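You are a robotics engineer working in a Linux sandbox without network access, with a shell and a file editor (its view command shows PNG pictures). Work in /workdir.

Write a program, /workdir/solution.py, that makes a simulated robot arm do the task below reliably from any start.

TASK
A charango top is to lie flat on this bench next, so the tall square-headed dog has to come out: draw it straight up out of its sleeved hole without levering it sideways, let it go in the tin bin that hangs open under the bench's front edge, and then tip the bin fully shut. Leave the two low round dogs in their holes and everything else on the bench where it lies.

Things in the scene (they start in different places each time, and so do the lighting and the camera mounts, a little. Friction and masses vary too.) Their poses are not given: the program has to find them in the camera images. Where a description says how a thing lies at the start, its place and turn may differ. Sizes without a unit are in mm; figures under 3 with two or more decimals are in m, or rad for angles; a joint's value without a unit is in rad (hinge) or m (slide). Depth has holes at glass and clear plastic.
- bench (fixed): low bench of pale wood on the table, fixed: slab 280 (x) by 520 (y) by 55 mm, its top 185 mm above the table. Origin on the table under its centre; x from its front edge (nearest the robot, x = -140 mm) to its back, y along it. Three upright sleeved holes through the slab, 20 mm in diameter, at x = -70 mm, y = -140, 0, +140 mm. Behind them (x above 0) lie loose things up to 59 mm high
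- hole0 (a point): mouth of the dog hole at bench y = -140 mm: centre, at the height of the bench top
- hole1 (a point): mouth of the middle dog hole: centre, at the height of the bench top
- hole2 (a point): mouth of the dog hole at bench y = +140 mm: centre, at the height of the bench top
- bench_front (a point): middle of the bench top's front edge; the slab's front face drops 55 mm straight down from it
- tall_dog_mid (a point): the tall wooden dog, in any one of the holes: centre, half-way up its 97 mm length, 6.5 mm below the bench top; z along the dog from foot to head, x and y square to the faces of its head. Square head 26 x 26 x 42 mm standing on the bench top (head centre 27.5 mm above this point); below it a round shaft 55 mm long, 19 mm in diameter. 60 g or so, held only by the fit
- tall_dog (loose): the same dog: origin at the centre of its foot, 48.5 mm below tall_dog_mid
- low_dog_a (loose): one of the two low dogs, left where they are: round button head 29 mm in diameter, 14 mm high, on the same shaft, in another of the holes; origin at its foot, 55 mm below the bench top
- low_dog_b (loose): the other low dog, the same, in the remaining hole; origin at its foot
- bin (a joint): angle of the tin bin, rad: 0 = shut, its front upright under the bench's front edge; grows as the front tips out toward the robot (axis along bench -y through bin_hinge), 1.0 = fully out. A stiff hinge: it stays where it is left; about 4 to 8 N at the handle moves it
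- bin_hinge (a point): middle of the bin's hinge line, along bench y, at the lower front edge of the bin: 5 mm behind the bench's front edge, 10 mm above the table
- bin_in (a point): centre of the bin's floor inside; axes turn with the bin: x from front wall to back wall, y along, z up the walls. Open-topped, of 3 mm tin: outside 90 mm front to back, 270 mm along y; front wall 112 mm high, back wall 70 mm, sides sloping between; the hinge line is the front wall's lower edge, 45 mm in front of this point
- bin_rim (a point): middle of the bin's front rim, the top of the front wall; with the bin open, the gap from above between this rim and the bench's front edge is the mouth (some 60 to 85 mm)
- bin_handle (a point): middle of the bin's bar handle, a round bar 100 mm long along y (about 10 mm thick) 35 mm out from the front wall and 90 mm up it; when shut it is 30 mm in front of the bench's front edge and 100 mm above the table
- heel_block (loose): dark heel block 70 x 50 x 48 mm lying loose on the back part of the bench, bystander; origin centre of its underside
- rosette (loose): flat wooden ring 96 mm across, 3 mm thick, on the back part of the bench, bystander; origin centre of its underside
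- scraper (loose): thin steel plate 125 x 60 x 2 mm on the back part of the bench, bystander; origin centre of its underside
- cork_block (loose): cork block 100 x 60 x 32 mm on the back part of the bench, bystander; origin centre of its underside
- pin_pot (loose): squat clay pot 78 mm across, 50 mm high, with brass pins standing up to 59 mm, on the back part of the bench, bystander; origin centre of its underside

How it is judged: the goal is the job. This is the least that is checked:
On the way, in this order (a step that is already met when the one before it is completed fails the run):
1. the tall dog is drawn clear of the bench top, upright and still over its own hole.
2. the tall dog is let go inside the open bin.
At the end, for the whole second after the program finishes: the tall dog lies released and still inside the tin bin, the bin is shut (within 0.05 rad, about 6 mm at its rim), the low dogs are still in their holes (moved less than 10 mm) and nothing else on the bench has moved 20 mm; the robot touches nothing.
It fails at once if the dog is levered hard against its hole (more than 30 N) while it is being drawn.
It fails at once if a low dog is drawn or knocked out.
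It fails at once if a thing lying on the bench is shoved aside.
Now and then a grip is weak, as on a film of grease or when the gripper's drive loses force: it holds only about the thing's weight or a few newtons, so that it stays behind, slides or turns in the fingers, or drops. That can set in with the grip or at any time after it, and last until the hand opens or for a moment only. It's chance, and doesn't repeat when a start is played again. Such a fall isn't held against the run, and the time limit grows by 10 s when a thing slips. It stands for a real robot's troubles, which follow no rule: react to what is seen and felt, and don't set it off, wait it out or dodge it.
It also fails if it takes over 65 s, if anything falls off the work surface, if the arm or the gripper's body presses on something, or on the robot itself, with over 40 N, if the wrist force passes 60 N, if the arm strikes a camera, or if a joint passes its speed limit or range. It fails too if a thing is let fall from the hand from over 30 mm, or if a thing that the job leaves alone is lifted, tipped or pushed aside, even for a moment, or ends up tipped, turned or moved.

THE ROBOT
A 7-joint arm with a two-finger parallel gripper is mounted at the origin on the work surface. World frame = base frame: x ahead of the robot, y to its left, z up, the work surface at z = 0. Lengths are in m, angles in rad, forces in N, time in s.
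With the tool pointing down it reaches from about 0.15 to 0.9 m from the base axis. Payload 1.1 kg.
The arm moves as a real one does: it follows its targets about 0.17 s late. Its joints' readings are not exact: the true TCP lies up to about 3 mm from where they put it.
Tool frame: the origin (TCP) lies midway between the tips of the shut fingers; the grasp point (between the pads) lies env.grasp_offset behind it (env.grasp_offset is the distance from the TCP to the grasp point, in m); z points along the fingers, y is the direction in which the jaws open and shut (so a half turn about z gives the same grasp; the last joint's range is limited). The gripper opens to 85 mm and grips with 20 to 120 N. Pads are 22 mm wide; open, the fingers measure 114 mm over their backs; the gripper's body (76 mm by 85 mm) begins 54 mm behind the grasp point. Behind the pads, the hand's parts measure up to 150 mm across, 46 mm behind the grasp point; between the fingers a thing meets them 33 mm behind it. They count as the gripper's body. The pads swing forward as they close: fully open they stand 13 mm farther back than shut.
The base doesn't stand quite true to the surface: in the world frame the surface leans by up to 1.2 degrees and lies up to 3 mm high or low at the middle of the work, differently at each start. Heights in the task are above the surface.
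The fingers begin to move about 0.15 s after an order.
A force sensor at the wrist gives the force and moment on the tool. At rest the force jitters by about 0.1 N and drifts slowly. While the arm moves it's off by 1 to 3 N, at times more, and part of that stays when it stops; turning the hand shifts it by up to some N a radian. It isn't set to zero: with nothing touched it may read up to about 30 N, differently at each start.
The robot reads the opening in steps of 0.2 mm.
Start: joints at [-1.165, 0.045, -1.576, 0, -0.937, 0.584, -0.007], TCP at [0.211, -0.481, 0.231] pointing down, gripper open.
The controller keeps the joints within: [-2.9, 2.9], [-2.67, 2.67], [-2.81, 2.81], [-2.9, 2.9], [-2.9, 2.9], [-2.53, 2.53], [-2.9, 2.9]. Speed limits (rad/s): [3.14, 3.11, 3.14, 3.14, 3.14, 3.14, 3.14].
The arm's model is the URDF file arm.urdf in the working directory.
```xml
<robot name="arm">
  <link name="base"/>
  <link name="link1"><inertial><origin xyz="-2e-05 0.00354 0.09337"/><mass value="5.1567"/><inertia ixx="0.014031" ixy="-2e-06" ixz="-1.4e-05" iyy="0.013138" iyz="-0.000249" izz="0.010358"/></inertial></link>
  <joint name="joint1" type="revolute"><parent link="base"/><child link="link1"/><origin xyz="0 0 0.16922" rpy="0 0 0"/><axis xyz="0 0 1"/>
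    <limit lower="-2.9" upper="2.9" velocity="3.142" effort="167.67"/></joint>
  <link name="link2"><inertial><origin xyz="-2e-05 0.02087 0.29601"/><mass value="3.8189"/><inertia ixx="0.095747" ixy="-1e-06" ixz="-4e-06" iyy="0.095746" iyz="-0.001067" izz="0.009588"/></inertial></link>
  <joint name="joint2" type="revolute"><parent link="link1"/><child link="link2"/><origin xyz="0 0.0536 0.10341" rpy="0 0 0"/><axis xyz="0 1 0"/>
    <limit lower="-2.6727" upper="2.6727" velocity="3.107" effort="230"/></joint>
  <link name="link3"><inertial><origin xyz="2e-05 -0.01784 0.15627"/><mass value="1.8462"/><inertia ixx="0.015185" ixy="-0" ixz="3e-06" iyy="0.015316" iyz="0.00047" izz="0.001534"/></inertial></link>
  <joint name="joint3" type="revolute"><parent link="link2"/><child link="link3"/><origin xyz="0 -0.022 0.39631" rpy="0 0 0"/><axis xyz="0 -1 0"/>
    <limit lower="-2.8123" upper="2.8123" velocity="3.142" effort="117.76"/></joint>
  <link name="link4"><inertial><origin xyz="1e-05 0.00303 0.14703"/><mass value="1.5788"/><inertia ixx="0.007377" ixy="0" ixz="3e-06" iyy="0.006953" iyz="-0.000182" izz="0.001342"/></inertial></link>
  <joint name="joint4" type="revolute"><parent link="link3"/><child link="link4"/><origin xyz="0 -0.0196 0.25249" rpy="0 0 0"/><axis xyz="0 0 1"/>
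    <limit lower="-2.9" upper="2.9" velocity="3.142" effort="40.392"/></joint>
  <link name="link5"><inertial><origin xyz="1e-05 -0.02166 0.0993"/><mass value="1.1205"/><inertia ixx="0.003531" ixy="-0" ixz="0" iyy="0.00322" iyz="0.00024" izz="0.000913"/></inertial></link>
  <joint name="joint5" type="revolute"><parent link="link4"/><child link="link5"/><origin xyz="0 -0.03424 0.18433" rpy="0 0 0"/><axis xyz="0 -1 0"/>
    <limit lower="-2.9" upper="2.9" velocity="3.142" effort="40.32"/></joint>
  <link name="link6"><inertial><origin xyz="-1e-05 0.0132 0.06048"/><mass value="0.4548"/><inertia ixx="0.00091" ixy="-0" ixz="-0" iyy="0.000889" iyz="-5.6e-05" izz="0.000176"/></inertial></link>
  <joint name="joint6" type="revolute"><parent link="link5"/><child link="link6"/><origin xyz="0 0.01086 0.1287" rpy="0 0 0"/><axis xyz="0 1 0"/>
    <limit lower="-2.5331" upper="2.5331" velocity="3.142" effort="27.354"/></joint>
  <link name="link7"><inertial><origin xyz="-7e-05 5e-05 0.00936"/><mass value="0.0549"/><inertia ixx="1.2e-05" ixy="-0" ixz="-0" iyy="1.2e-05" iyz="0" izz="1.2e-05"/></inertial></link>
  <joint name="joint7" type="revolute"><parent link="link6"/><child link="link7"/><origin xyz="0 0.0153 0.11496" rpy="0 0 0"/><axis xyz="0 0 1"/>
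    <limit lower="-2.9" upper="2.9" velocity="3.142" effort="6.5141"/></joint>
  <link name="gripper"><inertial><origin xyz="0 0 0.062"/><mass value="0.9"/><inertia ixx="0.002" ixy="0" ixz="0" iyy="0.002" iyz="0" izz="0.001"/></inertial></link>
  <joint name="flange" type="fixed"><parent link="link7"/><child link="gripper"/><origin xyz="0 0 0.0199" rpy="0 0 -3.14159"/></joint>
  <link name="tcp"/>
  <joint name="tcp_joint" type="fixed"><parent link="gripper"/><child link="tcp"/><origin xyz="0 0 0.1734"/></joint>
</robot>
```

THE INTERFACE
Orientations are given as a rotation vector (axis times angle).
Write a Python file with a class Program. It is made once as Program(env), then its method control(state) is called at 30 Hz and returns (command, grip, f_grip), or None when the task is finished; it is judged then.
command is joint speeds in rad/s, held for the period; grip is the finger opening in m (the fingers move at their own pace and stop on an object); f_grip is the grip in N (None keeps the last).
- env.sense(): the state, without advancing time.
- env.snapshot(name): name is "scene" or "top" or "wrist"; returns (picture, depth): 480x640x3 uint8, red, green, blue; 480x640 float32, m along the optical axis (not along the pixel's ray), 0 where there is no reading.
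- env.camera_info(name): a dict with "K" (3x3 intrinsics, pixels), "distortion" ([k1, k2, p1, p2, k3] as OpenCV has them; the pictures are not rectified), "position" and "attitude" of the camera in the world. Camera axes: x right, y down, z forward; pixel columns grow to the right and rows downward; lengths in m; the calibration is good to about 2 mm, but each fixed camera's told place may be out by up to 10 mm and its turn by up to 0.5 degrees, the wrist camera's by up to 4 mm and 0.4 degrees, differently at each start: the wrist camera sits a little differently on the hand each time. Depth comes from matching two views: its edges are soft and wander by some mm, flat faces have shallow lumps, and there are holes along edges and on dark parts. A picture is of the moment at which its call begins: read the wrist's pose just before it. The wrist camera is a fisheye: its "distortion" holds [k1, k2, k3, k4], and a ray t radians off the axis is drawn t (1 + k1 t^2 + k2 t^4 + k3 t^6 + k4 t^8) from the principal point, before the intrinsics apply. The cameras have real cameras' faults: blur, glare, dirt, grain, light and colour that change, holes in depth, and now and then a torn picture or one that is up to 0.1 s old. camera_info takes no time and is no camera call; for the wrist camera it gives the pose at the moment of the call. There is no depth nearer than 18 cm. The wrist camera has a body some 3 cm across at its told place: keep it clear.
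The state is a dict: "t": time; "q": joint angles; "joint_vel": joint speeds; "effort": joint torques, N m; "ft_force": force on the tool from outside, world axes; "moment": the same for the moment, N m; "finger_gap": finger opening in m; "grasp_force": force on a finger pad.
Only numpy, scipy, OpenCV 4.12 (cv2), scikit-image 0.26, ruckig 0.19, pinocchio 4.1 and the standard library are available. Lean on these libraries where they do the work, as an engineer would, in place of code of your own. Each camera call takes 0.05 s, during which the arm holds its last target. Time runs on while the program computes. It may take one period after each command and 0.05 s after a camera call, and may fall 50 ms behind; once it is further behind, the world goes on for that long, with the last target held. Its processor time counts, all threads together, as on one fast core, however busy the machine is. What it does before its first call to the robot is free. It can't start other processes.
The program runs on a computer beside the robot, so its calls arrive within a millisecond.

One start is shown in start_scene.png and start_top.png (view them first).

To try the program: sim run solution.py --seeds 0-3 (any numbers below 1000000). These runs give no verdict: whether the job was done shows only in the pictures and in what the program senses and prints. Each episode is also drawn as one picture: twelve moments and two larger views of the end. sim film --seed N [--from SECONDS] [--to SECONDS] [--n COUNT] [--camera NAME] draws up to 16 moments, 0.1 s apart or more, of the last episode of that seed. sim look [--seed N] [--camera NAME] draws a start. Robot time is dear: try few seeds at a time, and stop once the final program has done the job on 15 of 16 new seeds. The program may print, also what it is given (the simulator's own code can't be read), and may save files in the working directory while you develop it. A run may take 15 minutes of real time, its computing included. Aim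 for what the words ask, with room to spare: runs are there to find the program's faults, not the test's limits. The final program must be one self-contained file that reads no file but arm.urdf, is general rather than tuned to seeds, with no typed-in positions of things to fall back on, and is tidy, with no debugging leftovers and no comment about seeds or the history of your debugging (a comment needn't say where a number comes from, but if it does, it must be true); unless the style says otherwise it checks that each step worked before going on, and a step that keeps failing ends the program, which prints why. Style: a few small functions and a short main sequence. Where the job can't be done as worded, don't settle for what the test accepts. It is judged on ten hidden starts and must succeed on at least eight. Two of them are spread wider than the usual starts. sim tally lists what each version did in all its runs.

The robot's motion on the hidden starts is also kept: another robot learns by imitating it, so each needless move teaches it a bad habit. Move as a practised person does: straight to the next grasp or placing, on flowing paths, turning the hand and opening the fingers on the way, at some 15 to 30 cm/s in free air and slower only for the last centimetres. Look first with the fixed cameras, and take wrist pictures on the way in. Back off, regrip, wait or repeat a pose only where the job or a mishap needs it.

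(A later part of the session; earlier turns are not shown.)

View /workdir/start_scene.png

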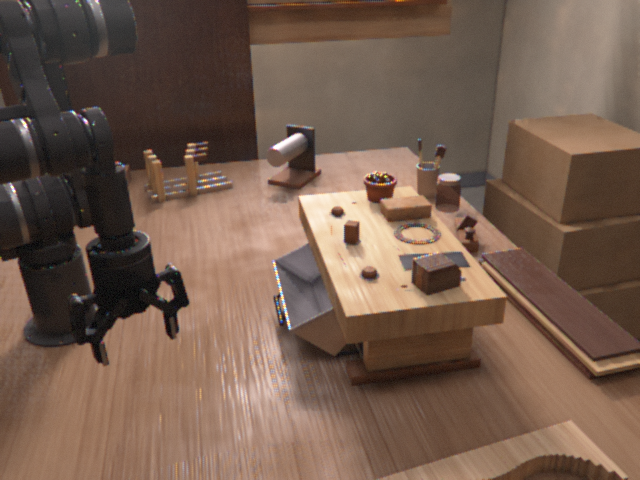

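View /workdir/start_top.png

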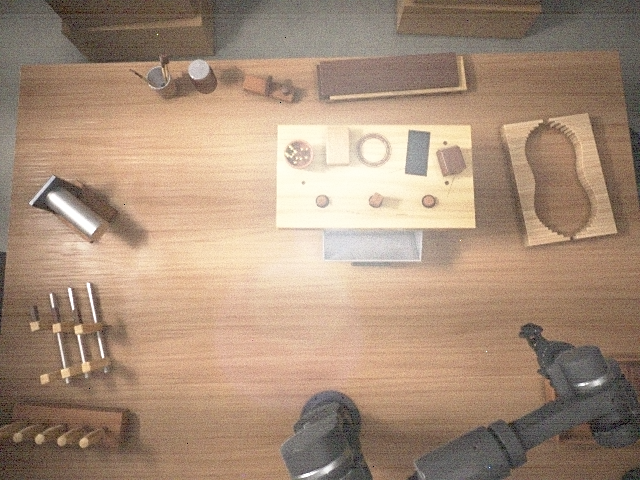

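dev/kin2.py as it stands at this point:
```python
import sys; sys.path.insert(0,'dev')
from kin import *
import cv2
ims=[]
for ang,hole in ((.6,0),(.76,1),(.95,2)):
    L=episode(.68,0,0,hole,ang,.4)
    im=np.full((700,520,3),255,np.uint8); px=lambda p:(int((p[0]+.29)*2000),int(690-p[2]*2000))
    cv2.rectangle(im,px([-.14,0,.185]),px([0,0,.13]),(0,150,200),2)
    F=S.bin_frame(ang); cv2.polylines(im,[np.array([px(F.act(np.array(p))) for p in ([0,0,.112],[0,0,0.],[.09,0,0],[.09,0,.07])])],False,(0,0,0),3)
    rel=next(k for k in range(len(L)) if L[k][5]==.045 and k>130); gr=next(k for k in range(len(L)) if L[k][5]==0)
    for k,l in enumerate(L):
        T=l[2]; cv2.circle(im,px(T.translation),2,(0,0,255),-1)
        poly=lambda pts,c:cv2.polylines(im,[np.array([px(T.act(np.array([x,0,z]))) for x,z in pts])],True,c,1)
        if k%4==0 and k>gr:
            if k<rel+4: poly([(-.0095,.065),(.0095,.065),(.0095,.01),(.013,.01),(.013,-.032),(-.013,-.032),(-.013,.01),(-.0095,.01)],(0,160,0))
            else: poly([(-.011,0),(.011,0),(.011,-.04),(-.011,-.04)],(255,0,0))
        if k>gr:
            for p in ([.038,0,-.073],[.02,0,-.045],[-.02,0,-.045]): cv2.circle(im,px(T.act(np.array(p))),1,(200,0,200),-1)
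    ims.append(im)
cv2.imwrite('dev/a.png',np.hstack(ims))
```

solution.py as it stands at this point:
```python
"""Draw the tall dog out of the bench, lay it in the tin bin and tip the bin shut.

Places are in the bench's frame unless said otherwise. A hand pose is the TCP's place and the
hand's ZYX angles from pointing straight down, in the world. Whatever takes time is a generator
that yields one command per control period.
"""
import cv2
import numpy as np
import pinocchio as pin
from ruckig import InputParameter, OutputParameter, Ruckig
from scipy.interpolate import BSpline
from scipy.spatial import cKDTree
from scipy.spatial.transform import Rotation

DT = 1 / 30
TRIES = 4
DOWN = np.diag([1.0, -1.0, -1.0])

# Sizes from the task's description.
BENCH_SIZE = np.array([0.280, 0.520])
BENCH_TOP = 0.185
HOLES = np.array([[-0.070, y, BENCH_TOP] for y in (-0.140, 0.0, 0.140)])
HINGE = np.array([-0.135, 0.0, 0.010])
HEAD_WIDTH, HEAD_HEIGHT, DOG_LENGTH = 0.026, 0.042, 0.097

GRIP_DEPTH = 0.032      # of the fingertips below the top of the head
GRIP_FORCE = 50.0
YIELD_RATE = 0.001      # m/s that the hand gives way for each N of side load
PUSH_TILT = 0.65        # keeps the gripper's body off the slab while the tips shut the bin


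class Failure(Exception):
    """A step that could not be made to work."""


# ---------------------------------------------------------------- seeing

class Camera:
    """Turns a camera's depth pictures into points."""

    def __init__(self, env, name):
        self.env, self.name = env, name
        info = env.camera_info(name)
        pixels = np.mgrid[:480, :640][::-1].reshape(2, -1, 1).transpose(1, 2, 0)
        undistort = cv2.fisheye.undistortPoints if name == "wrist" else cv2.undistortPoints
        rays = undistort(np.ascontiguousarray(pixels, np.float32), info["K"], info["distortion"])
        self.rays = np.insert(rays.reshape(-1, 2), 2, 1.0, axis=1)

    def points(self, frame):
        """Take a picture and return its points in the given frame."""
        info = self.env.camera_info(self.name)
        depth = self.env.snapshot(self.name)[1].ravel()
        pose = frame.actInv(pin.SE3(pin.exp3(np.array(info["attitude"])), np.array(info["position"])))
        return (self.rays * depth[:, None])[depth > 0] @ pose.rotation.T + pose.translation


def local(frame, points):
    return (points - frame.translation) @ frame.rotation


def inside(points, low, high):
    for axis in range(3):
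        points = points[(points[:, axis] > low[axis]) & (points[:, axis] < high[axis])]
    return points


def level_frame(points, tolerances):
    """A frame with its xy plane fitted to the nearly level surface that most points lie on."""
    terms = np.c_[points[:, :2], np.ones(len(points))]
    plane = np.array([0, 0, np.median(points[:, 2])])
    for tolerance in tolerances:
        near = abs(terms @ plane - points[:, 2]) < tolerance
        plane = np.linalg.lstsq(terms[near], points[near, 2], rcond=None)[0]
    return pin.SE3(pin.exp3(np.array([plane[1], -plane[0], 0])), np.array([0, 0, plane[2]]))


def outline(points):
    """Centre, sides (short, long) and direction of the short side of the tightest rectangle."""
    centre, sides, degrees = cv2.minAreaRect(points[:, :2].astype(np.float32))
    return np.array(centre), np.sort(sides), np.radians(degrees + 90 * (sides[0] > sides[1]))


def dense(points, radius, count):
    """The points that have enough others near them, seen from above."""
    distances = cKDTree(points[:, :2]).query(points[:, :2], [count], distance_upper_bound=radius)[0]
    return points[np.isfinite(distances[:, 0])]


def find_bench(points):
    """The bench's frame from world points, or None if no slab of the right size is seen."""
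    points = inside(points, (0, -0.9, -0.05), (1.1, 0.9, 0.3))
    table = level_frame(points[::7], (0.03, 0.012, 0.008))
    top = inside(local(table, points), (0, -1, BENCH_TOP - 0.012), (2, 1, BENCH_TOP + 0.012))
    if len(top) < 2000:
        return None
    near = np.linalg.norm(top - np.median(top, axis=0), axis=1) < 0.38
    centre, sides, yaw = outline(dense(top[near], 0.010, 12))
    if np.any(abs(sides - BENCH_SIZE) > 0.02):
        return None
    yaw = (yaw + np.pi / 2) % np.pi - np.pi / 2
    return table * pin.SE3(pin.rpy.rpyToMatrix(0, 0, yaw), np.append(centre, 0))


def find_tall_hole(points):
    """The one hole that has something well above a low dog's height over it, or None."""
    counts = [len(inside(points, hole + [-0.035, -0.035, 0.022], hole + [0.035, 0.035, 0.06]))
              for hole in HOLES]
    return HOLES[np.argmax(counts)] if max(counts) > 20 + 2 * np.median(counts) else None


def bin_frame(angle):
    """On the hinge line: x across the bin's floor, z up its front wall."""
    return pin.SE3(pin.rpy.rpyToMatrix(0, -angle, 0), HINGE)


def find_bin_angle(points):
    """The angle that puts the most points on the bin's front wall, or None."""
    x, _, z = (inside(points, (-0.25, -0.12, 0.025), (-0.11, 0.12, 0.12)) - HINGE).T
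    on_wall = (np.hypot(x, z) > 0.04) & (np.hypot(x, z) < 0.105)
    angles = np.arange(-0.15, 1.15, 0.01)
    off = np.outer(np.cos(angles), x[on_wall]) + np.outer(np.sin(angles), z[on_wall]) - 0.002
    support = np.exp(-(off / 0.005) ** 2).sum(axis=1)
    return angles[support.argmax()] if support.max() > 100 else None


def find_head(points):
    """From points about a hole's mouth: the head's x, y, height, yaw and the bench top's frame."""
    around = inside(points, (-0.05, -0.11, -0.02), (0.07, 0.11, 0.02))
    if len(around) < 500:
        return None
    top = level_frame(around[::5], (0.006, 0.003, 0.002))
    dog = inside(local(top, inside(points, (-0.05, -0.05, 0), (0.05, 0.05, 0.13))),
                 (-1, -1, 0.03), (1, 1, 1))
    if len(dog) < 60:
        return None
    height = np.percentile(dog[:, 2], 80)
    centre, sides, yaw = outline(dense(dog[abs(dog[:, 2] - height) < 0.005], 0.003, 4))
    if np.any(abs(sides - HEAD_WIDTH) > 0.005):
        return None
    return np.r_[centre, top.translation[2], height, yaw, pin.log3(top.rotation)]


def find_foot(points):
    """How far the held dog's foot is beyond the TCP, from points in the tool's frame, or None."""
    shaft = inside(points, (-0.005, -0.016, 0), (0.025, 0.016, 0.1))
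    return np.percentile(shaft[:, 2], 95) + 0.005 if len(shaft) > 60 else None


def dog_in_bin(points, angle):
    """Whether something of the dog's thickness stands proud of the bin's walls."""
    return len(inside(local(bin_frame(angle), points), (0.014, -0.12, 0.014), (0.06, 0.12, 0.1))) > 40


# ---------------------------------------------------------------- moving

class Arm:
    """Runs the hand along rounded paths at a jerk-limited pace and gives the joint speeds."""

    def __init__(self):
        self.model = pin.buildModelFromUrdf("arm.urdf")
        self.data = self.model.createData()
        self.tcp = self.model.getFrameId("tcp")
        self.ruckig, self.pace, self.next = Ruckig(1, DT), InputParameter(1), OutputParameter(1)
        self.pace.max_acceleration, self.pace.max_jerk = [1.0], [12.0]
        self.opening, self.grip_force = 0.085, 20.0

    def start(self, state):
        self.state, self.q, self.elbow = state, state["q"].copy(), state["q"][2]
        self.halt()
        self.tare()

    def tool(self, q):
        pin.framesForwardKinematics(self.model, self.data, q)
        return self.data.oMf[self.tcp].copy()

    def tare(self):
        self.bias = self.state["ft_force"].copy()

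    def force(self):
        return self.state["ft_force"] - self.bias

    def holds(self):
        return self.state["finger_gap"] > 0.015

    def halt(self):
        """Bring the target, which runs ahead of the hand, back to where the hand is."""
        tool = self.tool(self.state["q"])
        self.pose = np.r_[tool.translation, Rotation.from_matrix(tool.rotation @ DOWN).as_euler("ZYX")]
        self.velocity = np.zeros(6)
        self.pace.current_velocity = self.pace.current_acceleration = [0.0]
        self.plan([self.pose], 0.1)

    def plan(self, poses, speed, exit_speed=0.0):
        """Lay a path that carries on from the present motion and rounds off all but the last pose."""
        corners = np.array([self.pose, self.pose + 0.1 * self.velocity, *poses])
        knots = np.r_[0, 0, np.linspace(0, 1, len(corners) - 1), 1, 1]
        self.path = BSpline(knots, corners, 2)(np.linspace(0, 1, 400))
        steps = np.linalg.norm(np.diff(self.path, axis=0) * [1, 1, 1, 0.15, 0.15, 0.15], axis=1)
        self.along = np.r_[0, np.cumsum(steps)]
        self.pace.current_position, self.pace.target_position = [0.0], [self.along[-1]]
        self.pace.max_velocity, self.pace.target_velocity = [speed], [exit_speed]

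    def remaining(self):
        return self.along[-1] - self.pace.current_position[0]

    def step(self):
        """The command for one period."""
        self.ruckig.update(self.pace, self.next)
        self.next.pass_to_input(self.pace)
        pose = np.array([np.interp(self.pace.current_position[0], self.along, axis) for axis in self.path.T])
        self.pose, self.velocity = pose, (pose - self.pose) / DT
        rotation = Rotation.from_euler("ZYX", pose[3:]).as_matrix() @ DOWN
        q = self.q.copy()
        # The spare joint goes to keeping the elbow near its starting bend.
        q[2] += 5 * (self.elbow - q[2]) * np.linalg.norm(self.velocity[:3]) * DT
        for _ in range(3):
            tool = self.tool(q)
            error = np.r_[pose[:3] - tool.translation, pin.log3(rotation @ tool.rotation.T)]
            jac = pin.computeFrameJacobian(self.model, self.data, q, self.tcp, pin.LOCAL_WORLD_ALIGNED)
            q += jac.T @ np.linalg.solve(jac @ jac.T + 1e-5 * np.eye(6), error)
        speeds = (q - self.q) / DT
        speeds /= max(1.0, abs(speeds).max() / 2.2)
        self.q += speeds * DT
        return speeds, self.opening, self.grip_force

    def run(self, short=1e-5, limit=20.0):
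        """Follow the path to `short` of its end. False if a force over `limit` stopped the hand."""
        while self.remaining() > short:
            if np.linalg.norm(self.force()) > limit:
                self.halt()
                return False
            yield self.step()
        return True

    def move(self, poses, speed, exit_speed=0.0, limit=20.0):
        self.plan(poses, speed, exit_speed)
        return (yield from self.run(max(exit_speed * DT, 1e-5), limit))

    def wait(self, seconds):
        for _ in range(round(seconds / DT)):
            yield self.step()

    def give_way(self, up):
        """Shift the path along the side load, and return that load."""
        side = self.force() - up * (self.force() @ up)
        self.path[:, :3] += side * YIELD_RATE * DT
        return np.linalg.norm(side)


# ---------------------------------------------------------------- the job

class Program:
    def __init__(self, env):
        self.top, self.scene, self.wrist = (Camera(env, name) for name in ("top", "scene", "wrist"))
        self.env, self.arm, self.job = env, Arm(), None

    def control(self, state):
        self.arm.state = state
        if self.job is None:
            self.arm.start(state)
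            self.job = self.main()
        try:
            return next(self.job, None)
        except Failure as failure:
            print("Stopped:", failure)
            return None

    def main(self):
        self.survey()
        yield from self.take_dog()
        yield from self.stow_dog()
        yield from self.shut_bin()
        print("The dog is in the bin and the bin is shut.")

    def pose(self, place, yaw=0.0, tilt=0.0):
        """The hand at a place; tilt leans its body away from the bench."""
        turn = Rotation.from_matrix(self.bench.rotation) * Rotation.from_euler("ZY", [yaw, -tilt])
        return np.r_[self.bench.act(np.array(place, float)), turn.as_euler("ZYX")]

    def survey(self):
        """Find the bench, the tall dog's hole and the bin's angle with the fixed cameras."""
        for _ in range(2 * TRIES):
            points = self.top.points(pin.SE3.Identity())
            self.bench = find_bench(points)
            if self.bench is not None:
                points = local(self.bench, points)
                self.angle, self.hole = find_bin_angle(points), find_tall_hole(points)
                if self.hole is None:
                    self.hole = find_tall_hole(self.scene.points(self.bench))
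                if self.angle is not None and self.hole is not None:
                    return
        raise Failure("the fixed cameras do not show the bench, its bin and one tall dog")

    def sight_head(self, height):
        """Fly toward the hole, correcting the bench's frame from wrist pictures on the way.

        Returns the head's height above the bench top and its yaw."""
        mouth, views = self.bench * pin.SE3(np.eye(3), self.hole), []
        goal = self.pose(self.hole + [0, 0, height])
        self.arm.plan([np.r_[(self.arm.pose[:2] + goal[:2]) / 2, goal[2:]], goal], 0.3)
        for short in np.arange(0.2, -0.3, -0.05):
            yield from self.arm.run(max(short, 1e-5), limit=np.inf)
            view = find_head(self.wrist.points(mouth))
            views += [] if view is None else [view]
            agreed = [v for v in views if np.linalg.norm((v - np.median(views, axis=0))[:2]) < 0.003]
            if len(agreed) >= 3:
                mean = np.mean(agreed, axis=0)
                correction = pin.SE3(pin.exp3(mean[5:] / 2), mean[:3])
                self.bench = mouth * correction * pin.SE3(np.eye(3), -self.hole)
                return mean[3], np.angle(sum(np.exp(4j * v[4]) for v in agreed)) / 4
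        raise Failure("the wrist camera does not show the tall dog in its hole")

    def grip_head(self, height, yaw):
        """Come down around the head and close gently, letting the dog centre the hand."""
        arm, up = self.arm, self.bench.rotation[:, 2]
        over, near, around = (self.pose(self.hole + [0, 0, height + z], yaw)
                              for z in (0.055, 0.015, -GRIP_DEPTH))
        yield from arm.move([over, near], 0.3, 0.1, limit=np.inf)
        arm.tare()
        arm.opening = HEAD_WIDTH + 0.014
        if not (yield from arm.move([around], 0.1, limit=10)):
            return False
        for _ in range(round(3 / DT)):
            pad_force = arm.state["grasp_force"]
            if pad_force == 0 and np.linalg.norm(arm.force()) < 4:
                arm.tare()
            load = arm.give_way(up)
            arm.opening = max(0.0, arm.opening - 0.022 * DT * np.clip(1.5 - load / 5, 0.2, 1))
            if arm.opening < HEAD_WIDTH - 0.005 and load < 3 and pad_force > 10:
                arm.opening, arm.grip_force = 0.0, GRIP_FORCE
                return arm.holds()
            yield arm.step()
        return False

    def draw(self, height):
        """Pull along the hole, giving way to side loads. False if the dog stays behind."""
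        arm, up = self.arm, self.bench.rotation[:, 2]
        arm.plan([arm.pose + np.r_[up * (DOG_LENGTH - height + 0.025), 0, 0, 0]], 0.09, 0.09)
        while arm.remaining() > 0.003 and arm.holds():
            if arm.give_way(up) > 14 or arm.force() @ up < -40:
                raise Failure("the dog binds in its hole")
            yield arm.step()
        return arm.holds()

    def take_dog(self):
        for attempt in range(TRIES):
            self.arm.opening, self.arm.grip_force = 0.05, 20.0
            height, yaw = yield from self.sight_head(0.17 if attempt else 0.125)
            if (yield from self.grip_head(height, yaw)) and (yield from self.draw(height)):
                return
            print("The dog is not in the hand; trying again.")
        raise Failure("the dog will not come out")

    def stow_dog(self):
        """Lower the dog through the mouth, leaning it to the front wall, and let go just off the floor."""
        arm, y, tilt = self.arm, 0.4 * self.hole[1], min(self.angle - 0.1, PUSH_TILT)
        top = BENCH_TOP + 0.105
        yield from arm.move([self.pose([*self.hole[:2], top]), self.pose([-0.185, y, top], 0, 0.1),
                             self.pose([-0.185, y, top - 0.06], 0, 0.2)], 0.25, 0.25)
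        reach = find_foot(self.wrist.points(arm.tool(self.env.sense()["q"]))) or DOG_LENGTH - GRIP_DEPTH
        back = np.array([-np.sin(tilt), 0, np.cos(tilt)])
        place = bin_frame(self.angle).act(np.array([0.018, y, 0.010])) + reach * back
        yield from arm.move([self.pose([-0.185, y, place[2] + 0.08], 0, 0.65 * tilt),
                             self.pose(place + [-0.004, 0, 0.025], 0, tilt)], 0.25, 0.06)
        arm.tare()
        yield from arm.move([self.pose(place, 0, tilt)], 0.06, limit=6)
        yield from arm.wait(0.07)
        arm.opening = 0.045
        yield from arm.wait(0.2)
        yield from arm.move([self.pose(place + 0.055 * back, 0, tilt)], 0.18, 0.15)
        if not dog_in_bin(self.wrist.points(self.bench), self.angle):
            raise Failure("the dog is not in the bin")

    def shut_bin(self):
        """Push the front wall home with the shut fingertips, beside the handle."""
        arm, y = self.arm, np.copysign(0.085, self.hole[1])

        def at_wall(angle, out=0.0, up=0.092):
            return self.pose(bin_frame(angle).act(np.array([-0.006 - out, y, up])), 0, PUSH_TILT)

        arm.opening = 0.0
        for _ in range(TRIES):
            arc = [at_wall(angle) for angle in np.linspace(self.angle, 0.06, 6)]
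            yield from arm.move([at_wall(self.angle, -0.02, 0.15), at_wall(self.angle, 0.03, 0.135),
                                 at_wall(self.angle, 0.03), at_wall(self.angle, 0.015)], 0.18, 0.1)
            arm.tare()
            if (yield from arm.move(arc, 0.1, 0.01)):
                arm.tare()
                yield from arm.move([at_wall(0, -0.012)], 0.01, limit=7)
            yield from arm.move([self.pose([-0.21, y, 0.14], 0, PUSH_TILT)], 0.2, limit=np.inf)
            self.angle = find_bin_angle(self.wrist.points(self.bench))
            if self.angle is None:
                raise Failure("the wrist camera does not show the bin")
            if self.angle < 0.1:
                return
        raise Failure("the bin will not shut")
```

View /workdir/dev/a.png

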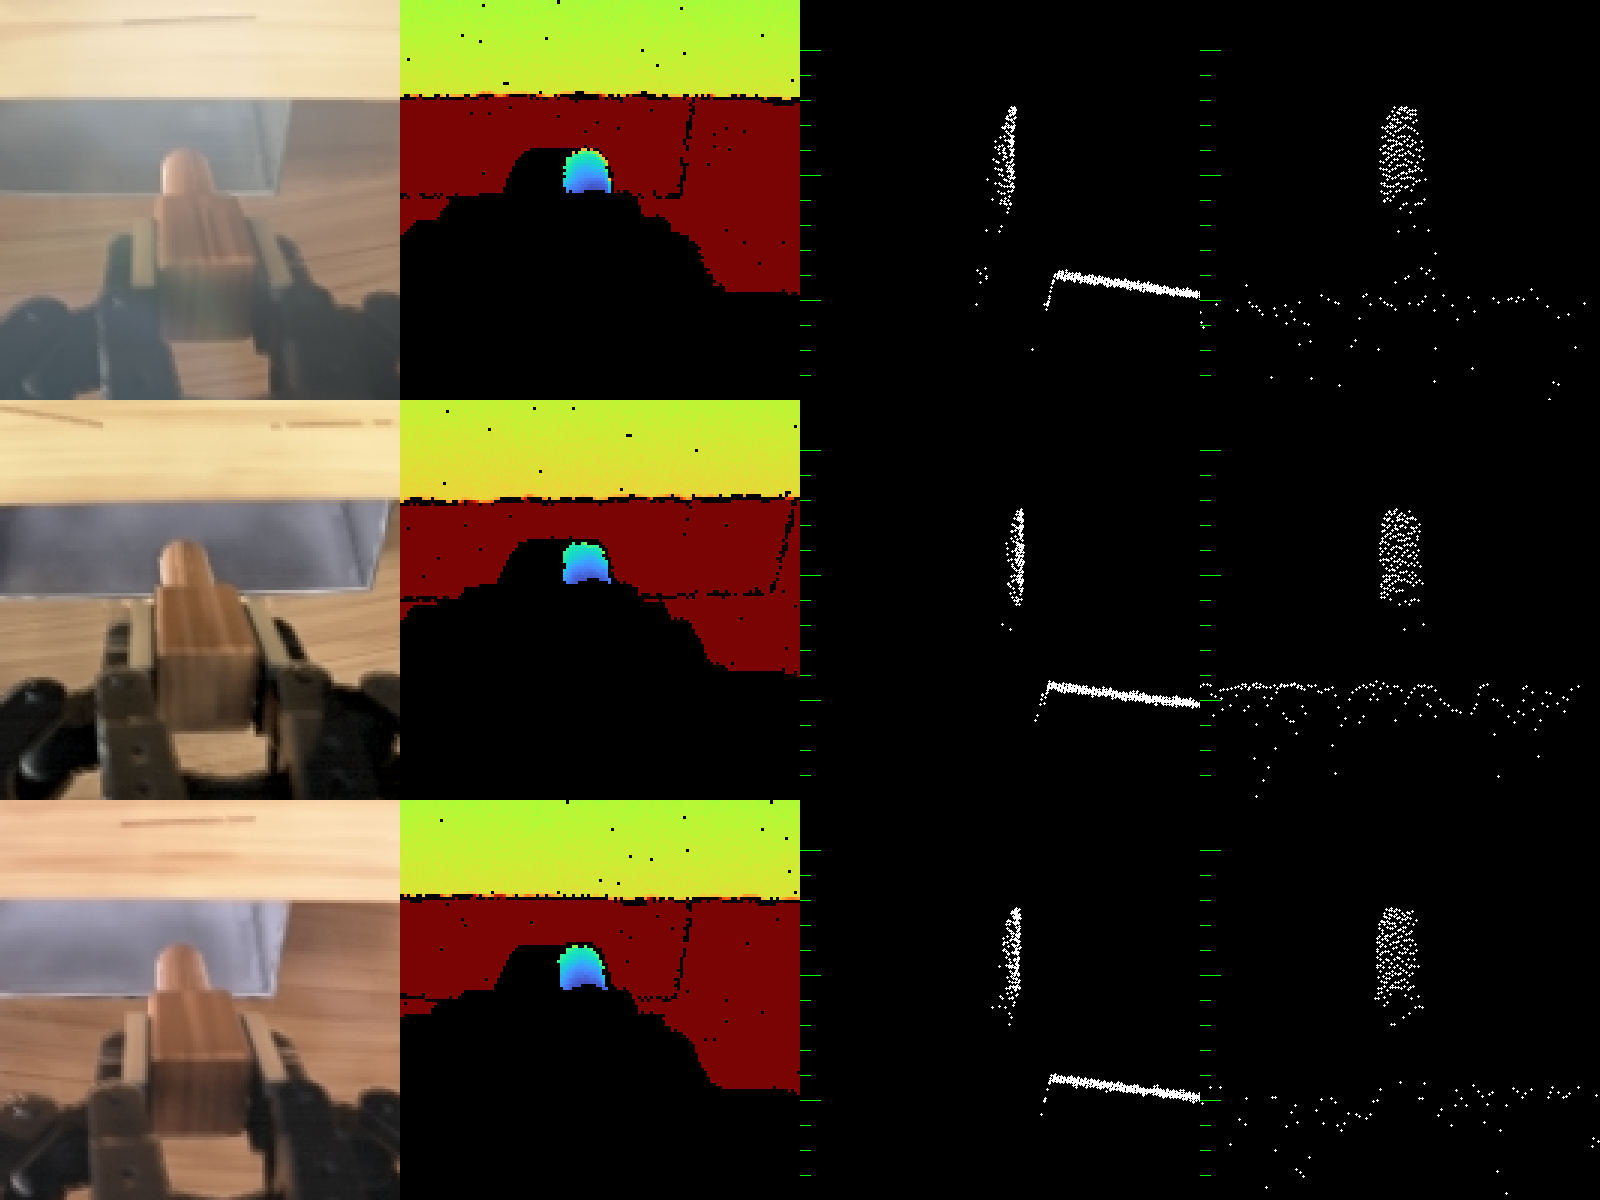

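```bash
cd /workdir; python - <<'E'
s=open('solution.py').read()
a=s.index('def find_foot'); b=s.index('def dog_in_bin')
s=s[:a]+'''def find_foot(points):
    """How far the held dog's foot is beyond the TCP, from points in the tool's frame.

    The shaft is the unbroken run of points along the tool's axis."""
    shaft = inside(points, (-0.008, -0.016, 0.03), (0.018, 0.016, 0.11))
    counts, edges = np.histogram(shaft[:, 2], np.arange(0.045, 0.106, 0.004))
    end = edges[np.argmax(np.append(counts, 0) < 5)] + 0.003
    return np.clip(end, DOG_LENGTH - GRIP_DEPTH, DOG_LENGTH)


'''+s[b:]
s=s.replace('''        self.opening, self.grip_force = 0.085, 20.0

''','''        self.opening, self.grip_force, self.carrying = 0.085, 20.0, False

''')
s=s.replace('''    def holds(self):
        return self.state["finger_gap"] > 0.015
''','''    def lost(self):
        return self.carrying and self.state["finger_gap"] < 0.015

    def grip(self):
        self.opening, self.grip_force, self.carrying = 0.0, GRIP_FORCE, True

    def open(self, opening):
        self.opening, self.grip_force, self.carrying = opening, 20.0, False
''')
s=s.replace('''        """Follow the path to `short` of its end. False if a force over `limit` stopped the hand."""
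        while self.remaining() > short:
''','''        """Follow the path to `short` of its end. False on a force over `limit` or a lost load."""
        while self.remaining() > short:
            if self.lost():
                return False
''')
a=s.index('    def main(self):'); b=s.index('    def pose(self, place')
s=s[:a]+'''    def main(self):
        self.survey()
        for attempt in range(TRIES):
            head, yaw = yield from self.sight_head(0.155 if attempt else 0.125)
            if ((yield from self.grip_head(head, yaw)) and (yield from self.draw(head))
                    and (yield from self.stow_dog())):
                break
            print("The dog is neither in the hand nor in the bin; looking for it.")
        else:
            raise Failure("the dog keeps getting away")
        yield from self.shut_bin()
        print("The dog is in the bin and the bin is shut.")

'''+s[b:]
a=s.index('    def sight_head'); b=s.index('    def shut_bin')
s=s[:a]+'''    def sight_head(self, height):
        """Fly toward the hole, taking wrist pictures until three agree on the dog's head.

        Corrects the bench's frame by them and returns the middle of the head's top and its yaw."""
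        arm, mouth, views = self.arm, self.bench * pin.SE3(np.eye(3), self.hole), []
        goal = self.pose(self.hole + [0, 0, height])
        arm.open(0.05)
        arm.plan([np.r_[(arm.pose[:2] + goal[:2]) / 2, goal[2:]], goal], 0.3)
        for short in np.arange(0.2, -0.35, -0.05):
            yield from arm.run(max(short, 1e-5), limit=np.inf)
            view = find_head(self.wrist.points(mouth))
            views += [] if view is None else [view]
            agreed = [v for v in views if np.linalg.norm((v - np.median(views, axis=0))[:2]) < 0.003]
            if len(agreed) >= 3:
                break
        else:
            raise Failure("the wrist camera does not show the tall dog upright at its hole")
        x, y, z, tall, _, *lean = np.mean(agreed, axis=0)
        aside = np.array([x, y, 0]) * (tall > DOG_LENGTH - 0.005)   # out of its hole, on the bench top
        correction = pin.SE3(pin.exp3(np.array(lean) / 2), [x, y, z] - aside)
        self.bench = mouth * correction * pin.SE3(np.eye(3), -self.hole)
        return self.hole + aside + [0, 0, tall], np.angle(sum(np.exp(4j * v[4]) for v in agreed)) / 4

    def grip_head(self, head, yaw):
        """Come down around the head and close gently, letting the dog centre the hand."""
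        arm, up = self.arm, self.bench.rotation[:, 2]
        over, near, around = (self.pose(head + [0, 0, z], yaw) for z in (0.055, 0.015, -GRIP_DEPTH))
        yield from arm.move([over, near], 0.3, 0.1, limit=np.inf)
        arm.tare()
        arm.open(HEAD_WIDTH + 0.012)
        if not (yield from arm.move([around], 0.1, limit=10)):
            return False
        while arm.opening > 0.012:
            pad_force = arm.state["grasp_force"]
            if pad_force == 0 and np.linalg.norm(arm.force()) < 4:
                arm.tare()
            load = arm.give_way(up)
            arm.opening -= 0.019 * DT * np.clip(1.5 - load / 5, 0.2, 1)
            if arm.opening < HEAD_WIDTH - 0.003 and load < 3 and pad_force > 12:
                arm.grip()
                return True
            yield arm.step()
        return False

    def draw(self, head):
        """Pull along the hole, giving way to side loads. False if the dog stays behind."""
        arm, up = self.arm, self.bench.rotation[:, 2]
        rise = BENCH_TOP + DOG_LENGTH + 0.028 - head[2]
        arm.plan([arm.pose + np.r_[up * rise, 0, 0, 0]], 0.09, 0.09)
        while arm.remaining() > 0.003 and not arm.lost():
            if arm.give_way(up) > 15 or arm.force() @ up < -40:
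                raise Failure("the dog binds in its hole")
            yield arm.step()
        return not arm.lost()

    def stow_dog(self):
        """Lower the dog through the mouth, leaning it to the front wall, and let go just off the floor.

        True if the dog is then seen in the bin."""
        arm, y, tilt = self.arm, 0.4 * self.hole[1], min(self.angle - 0.1, MAX_TILT)
        foot = bin_frame(self.angle).act(np.array([0.018, y, 0.010]))
        back = np.array([-np.sin(tilt), 0, np.cos(tilt)])
        way = [arm.pose + [0, 0, 0.015, 0, 0, 0], self.pose([MOUTH_X, y, BENCH_TOP + 0.11], 0, 0.1),
               self.pose([MOUTH_X, y, BENCH_TOP + 0.015], 0, 0.25)]
        if (yield from arm.move(way, 0.25, 0.25)):
            place = foot + back * find_foot(self.wrist.points(arm.tool(self.env.sense()["q"])))
            way = [self.pose([MOUTH_X, y, place[2] + 0.06], 0, 0.75 * tilt),
                   self.pose(place + [-0.004, 0, 0.025], 0, tilt)]
            if (yield from arm.move(way, 0.25, 0.06, limit=12)):
                arm.tare()
                yield from arm.move([self.pose(place, 0, tilt)], 0.06, limit=6)
            yield from arm.wait(0.07)
            arm.open(0.045)
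            yield from arm.wait(0.2)
        elif not arm.lost():
            raise Failure("the dog struck something on its way to the bin")
        arm.open(0.045)
        clear = self.pose(foot + 0.125 * back, 0, tilt)
        over = [self.pose([MOUTH_X - 0.02, y, BENCH_TOP + 0.09])] if arm.pose[2] > BENCH_TOP + 0.03 else []
        yield from arm.move(over + [clear], 0.18, 0.12)
        return any(dog_in_bin(self.wrist.points(self.bench), self.angle) for _ in range(3))

'''+s[b:]
s=s.replace("PUSH_TILT = 0.65        # keeps the gripper's body off the slab while the tips shut the bin","XX")
import re
s=re.sub(r"(XX|PUSH_TILT = 0.65.*)","MOUTH_X = -0.185        # where the hand comes down past the slab\nMAX_TILT = 0.65         # keeps the gripper's body off the slab and the wrist off the arm's base",s)
s=s.replace("PUSH_TILT","MAX_TILT").replace("np.linspace(self.angle, 0.06, 6)","np.linspace(self.angle, 0.07, 6)")
s=s.replace('''limit=np.inf)
            self.angle = find_bin_angle''','''limit=np.inf)
            yield from arm.wait(0.15)
            self.angle = find_bin_angle''')
open('solution.py','w').write(s)
E
cat > dev/t2.py <<'E'
import sys,pickle,glob; sys.path.insert(0,'.')
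from solution import *
class E:
    def __init__(s,p): s.p=p
    def camera_info(s,n): return s.p[0]
    def snapshot(s,n): return s.p[1:3]
a=Arm()
for f in glob.glob('data/%s_*'%sys.argv[1]):
    log,pics=pickle.load(open(f,'rb'))
    p=[p for p in pics if p[1]=='stow_dog'][0]
    P=Camera(E(p[2:]),'wrist').points(a.tool(p[5]['q']))
    print(f,find_foot(P),np.histogram(inside(P, (-0.008, -0.016, 0.03), (0.018, 0.016, 0.11))[:,2],np.arange(0.045, 0.106, 0.004))[0])
E
python dev/t2.py b; python dev/t2.py a; grep -n "MAX_TILT\|MOUTH_X =" solution.py; python dev/kin2.py
```

View /workdir/dev/a.png

```text
data/b_5066.pkl 0.065 [18 19 16 10  4  2  2  0  0  0  0  0  0  2  0]
data/b_8689.pkl 0.06800000000000002 [20 18 17  8  7  0  3  0  0  0  1  3  1  0  2]
data/b_4558.pkl 0.065 [21 16 21  5  2  2  1  0  1  0  0  0  0  0  4]
data/b_397.pkl 0.065 [13 16 18 17  3  1  0  1  1  0  0  0  0  0  1]
data/b_891.pkl 0.065 [19 19 16 12  3  2  0  1  2  0  0  0  0  0  1]
data/b_2226.pkl 0.065 [16 21 14 10  2  0  2  0  0  0  0  0  0  4  3]
data/b_771.pkl 0.06800000000000002 [20 17 16 10  5  1  1  0  0  0  1  0  0  0  1]
data/b_1419.pkl 0.065 [18 14 14  9  3  3  2  1  2  1  0  0  3  7  3]
data/a_10169.pkl 0.065 [18 22 21 11  4  2  2  1  2  0  0  2  2  1  2]
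data/a_2556.pkl 0.065 [14 19 13  8  3  5  1  0  1  0  4  2  1  0  3]
29:MOUTH_X = -0.185        # where the hand comes down past the slab
30:MAX_TILT = 0.65         # keeps the gripper's body off the slab and the wrist off the arm's base
372:        arm, y, tilt = self.arm, 0.4 * self.hole[1], min(self.angle - 0.1, MAX_TILT)
400:            return self.pose(bin_frame(angle).act(np.array([-0.006 - out, y, up])), 0, MAX_TILT)
411:            yield from arm.move([self.pose([-0.21, y, 0.14], 0, MAX_TILT)], 0.2, limit=np.inf)
```

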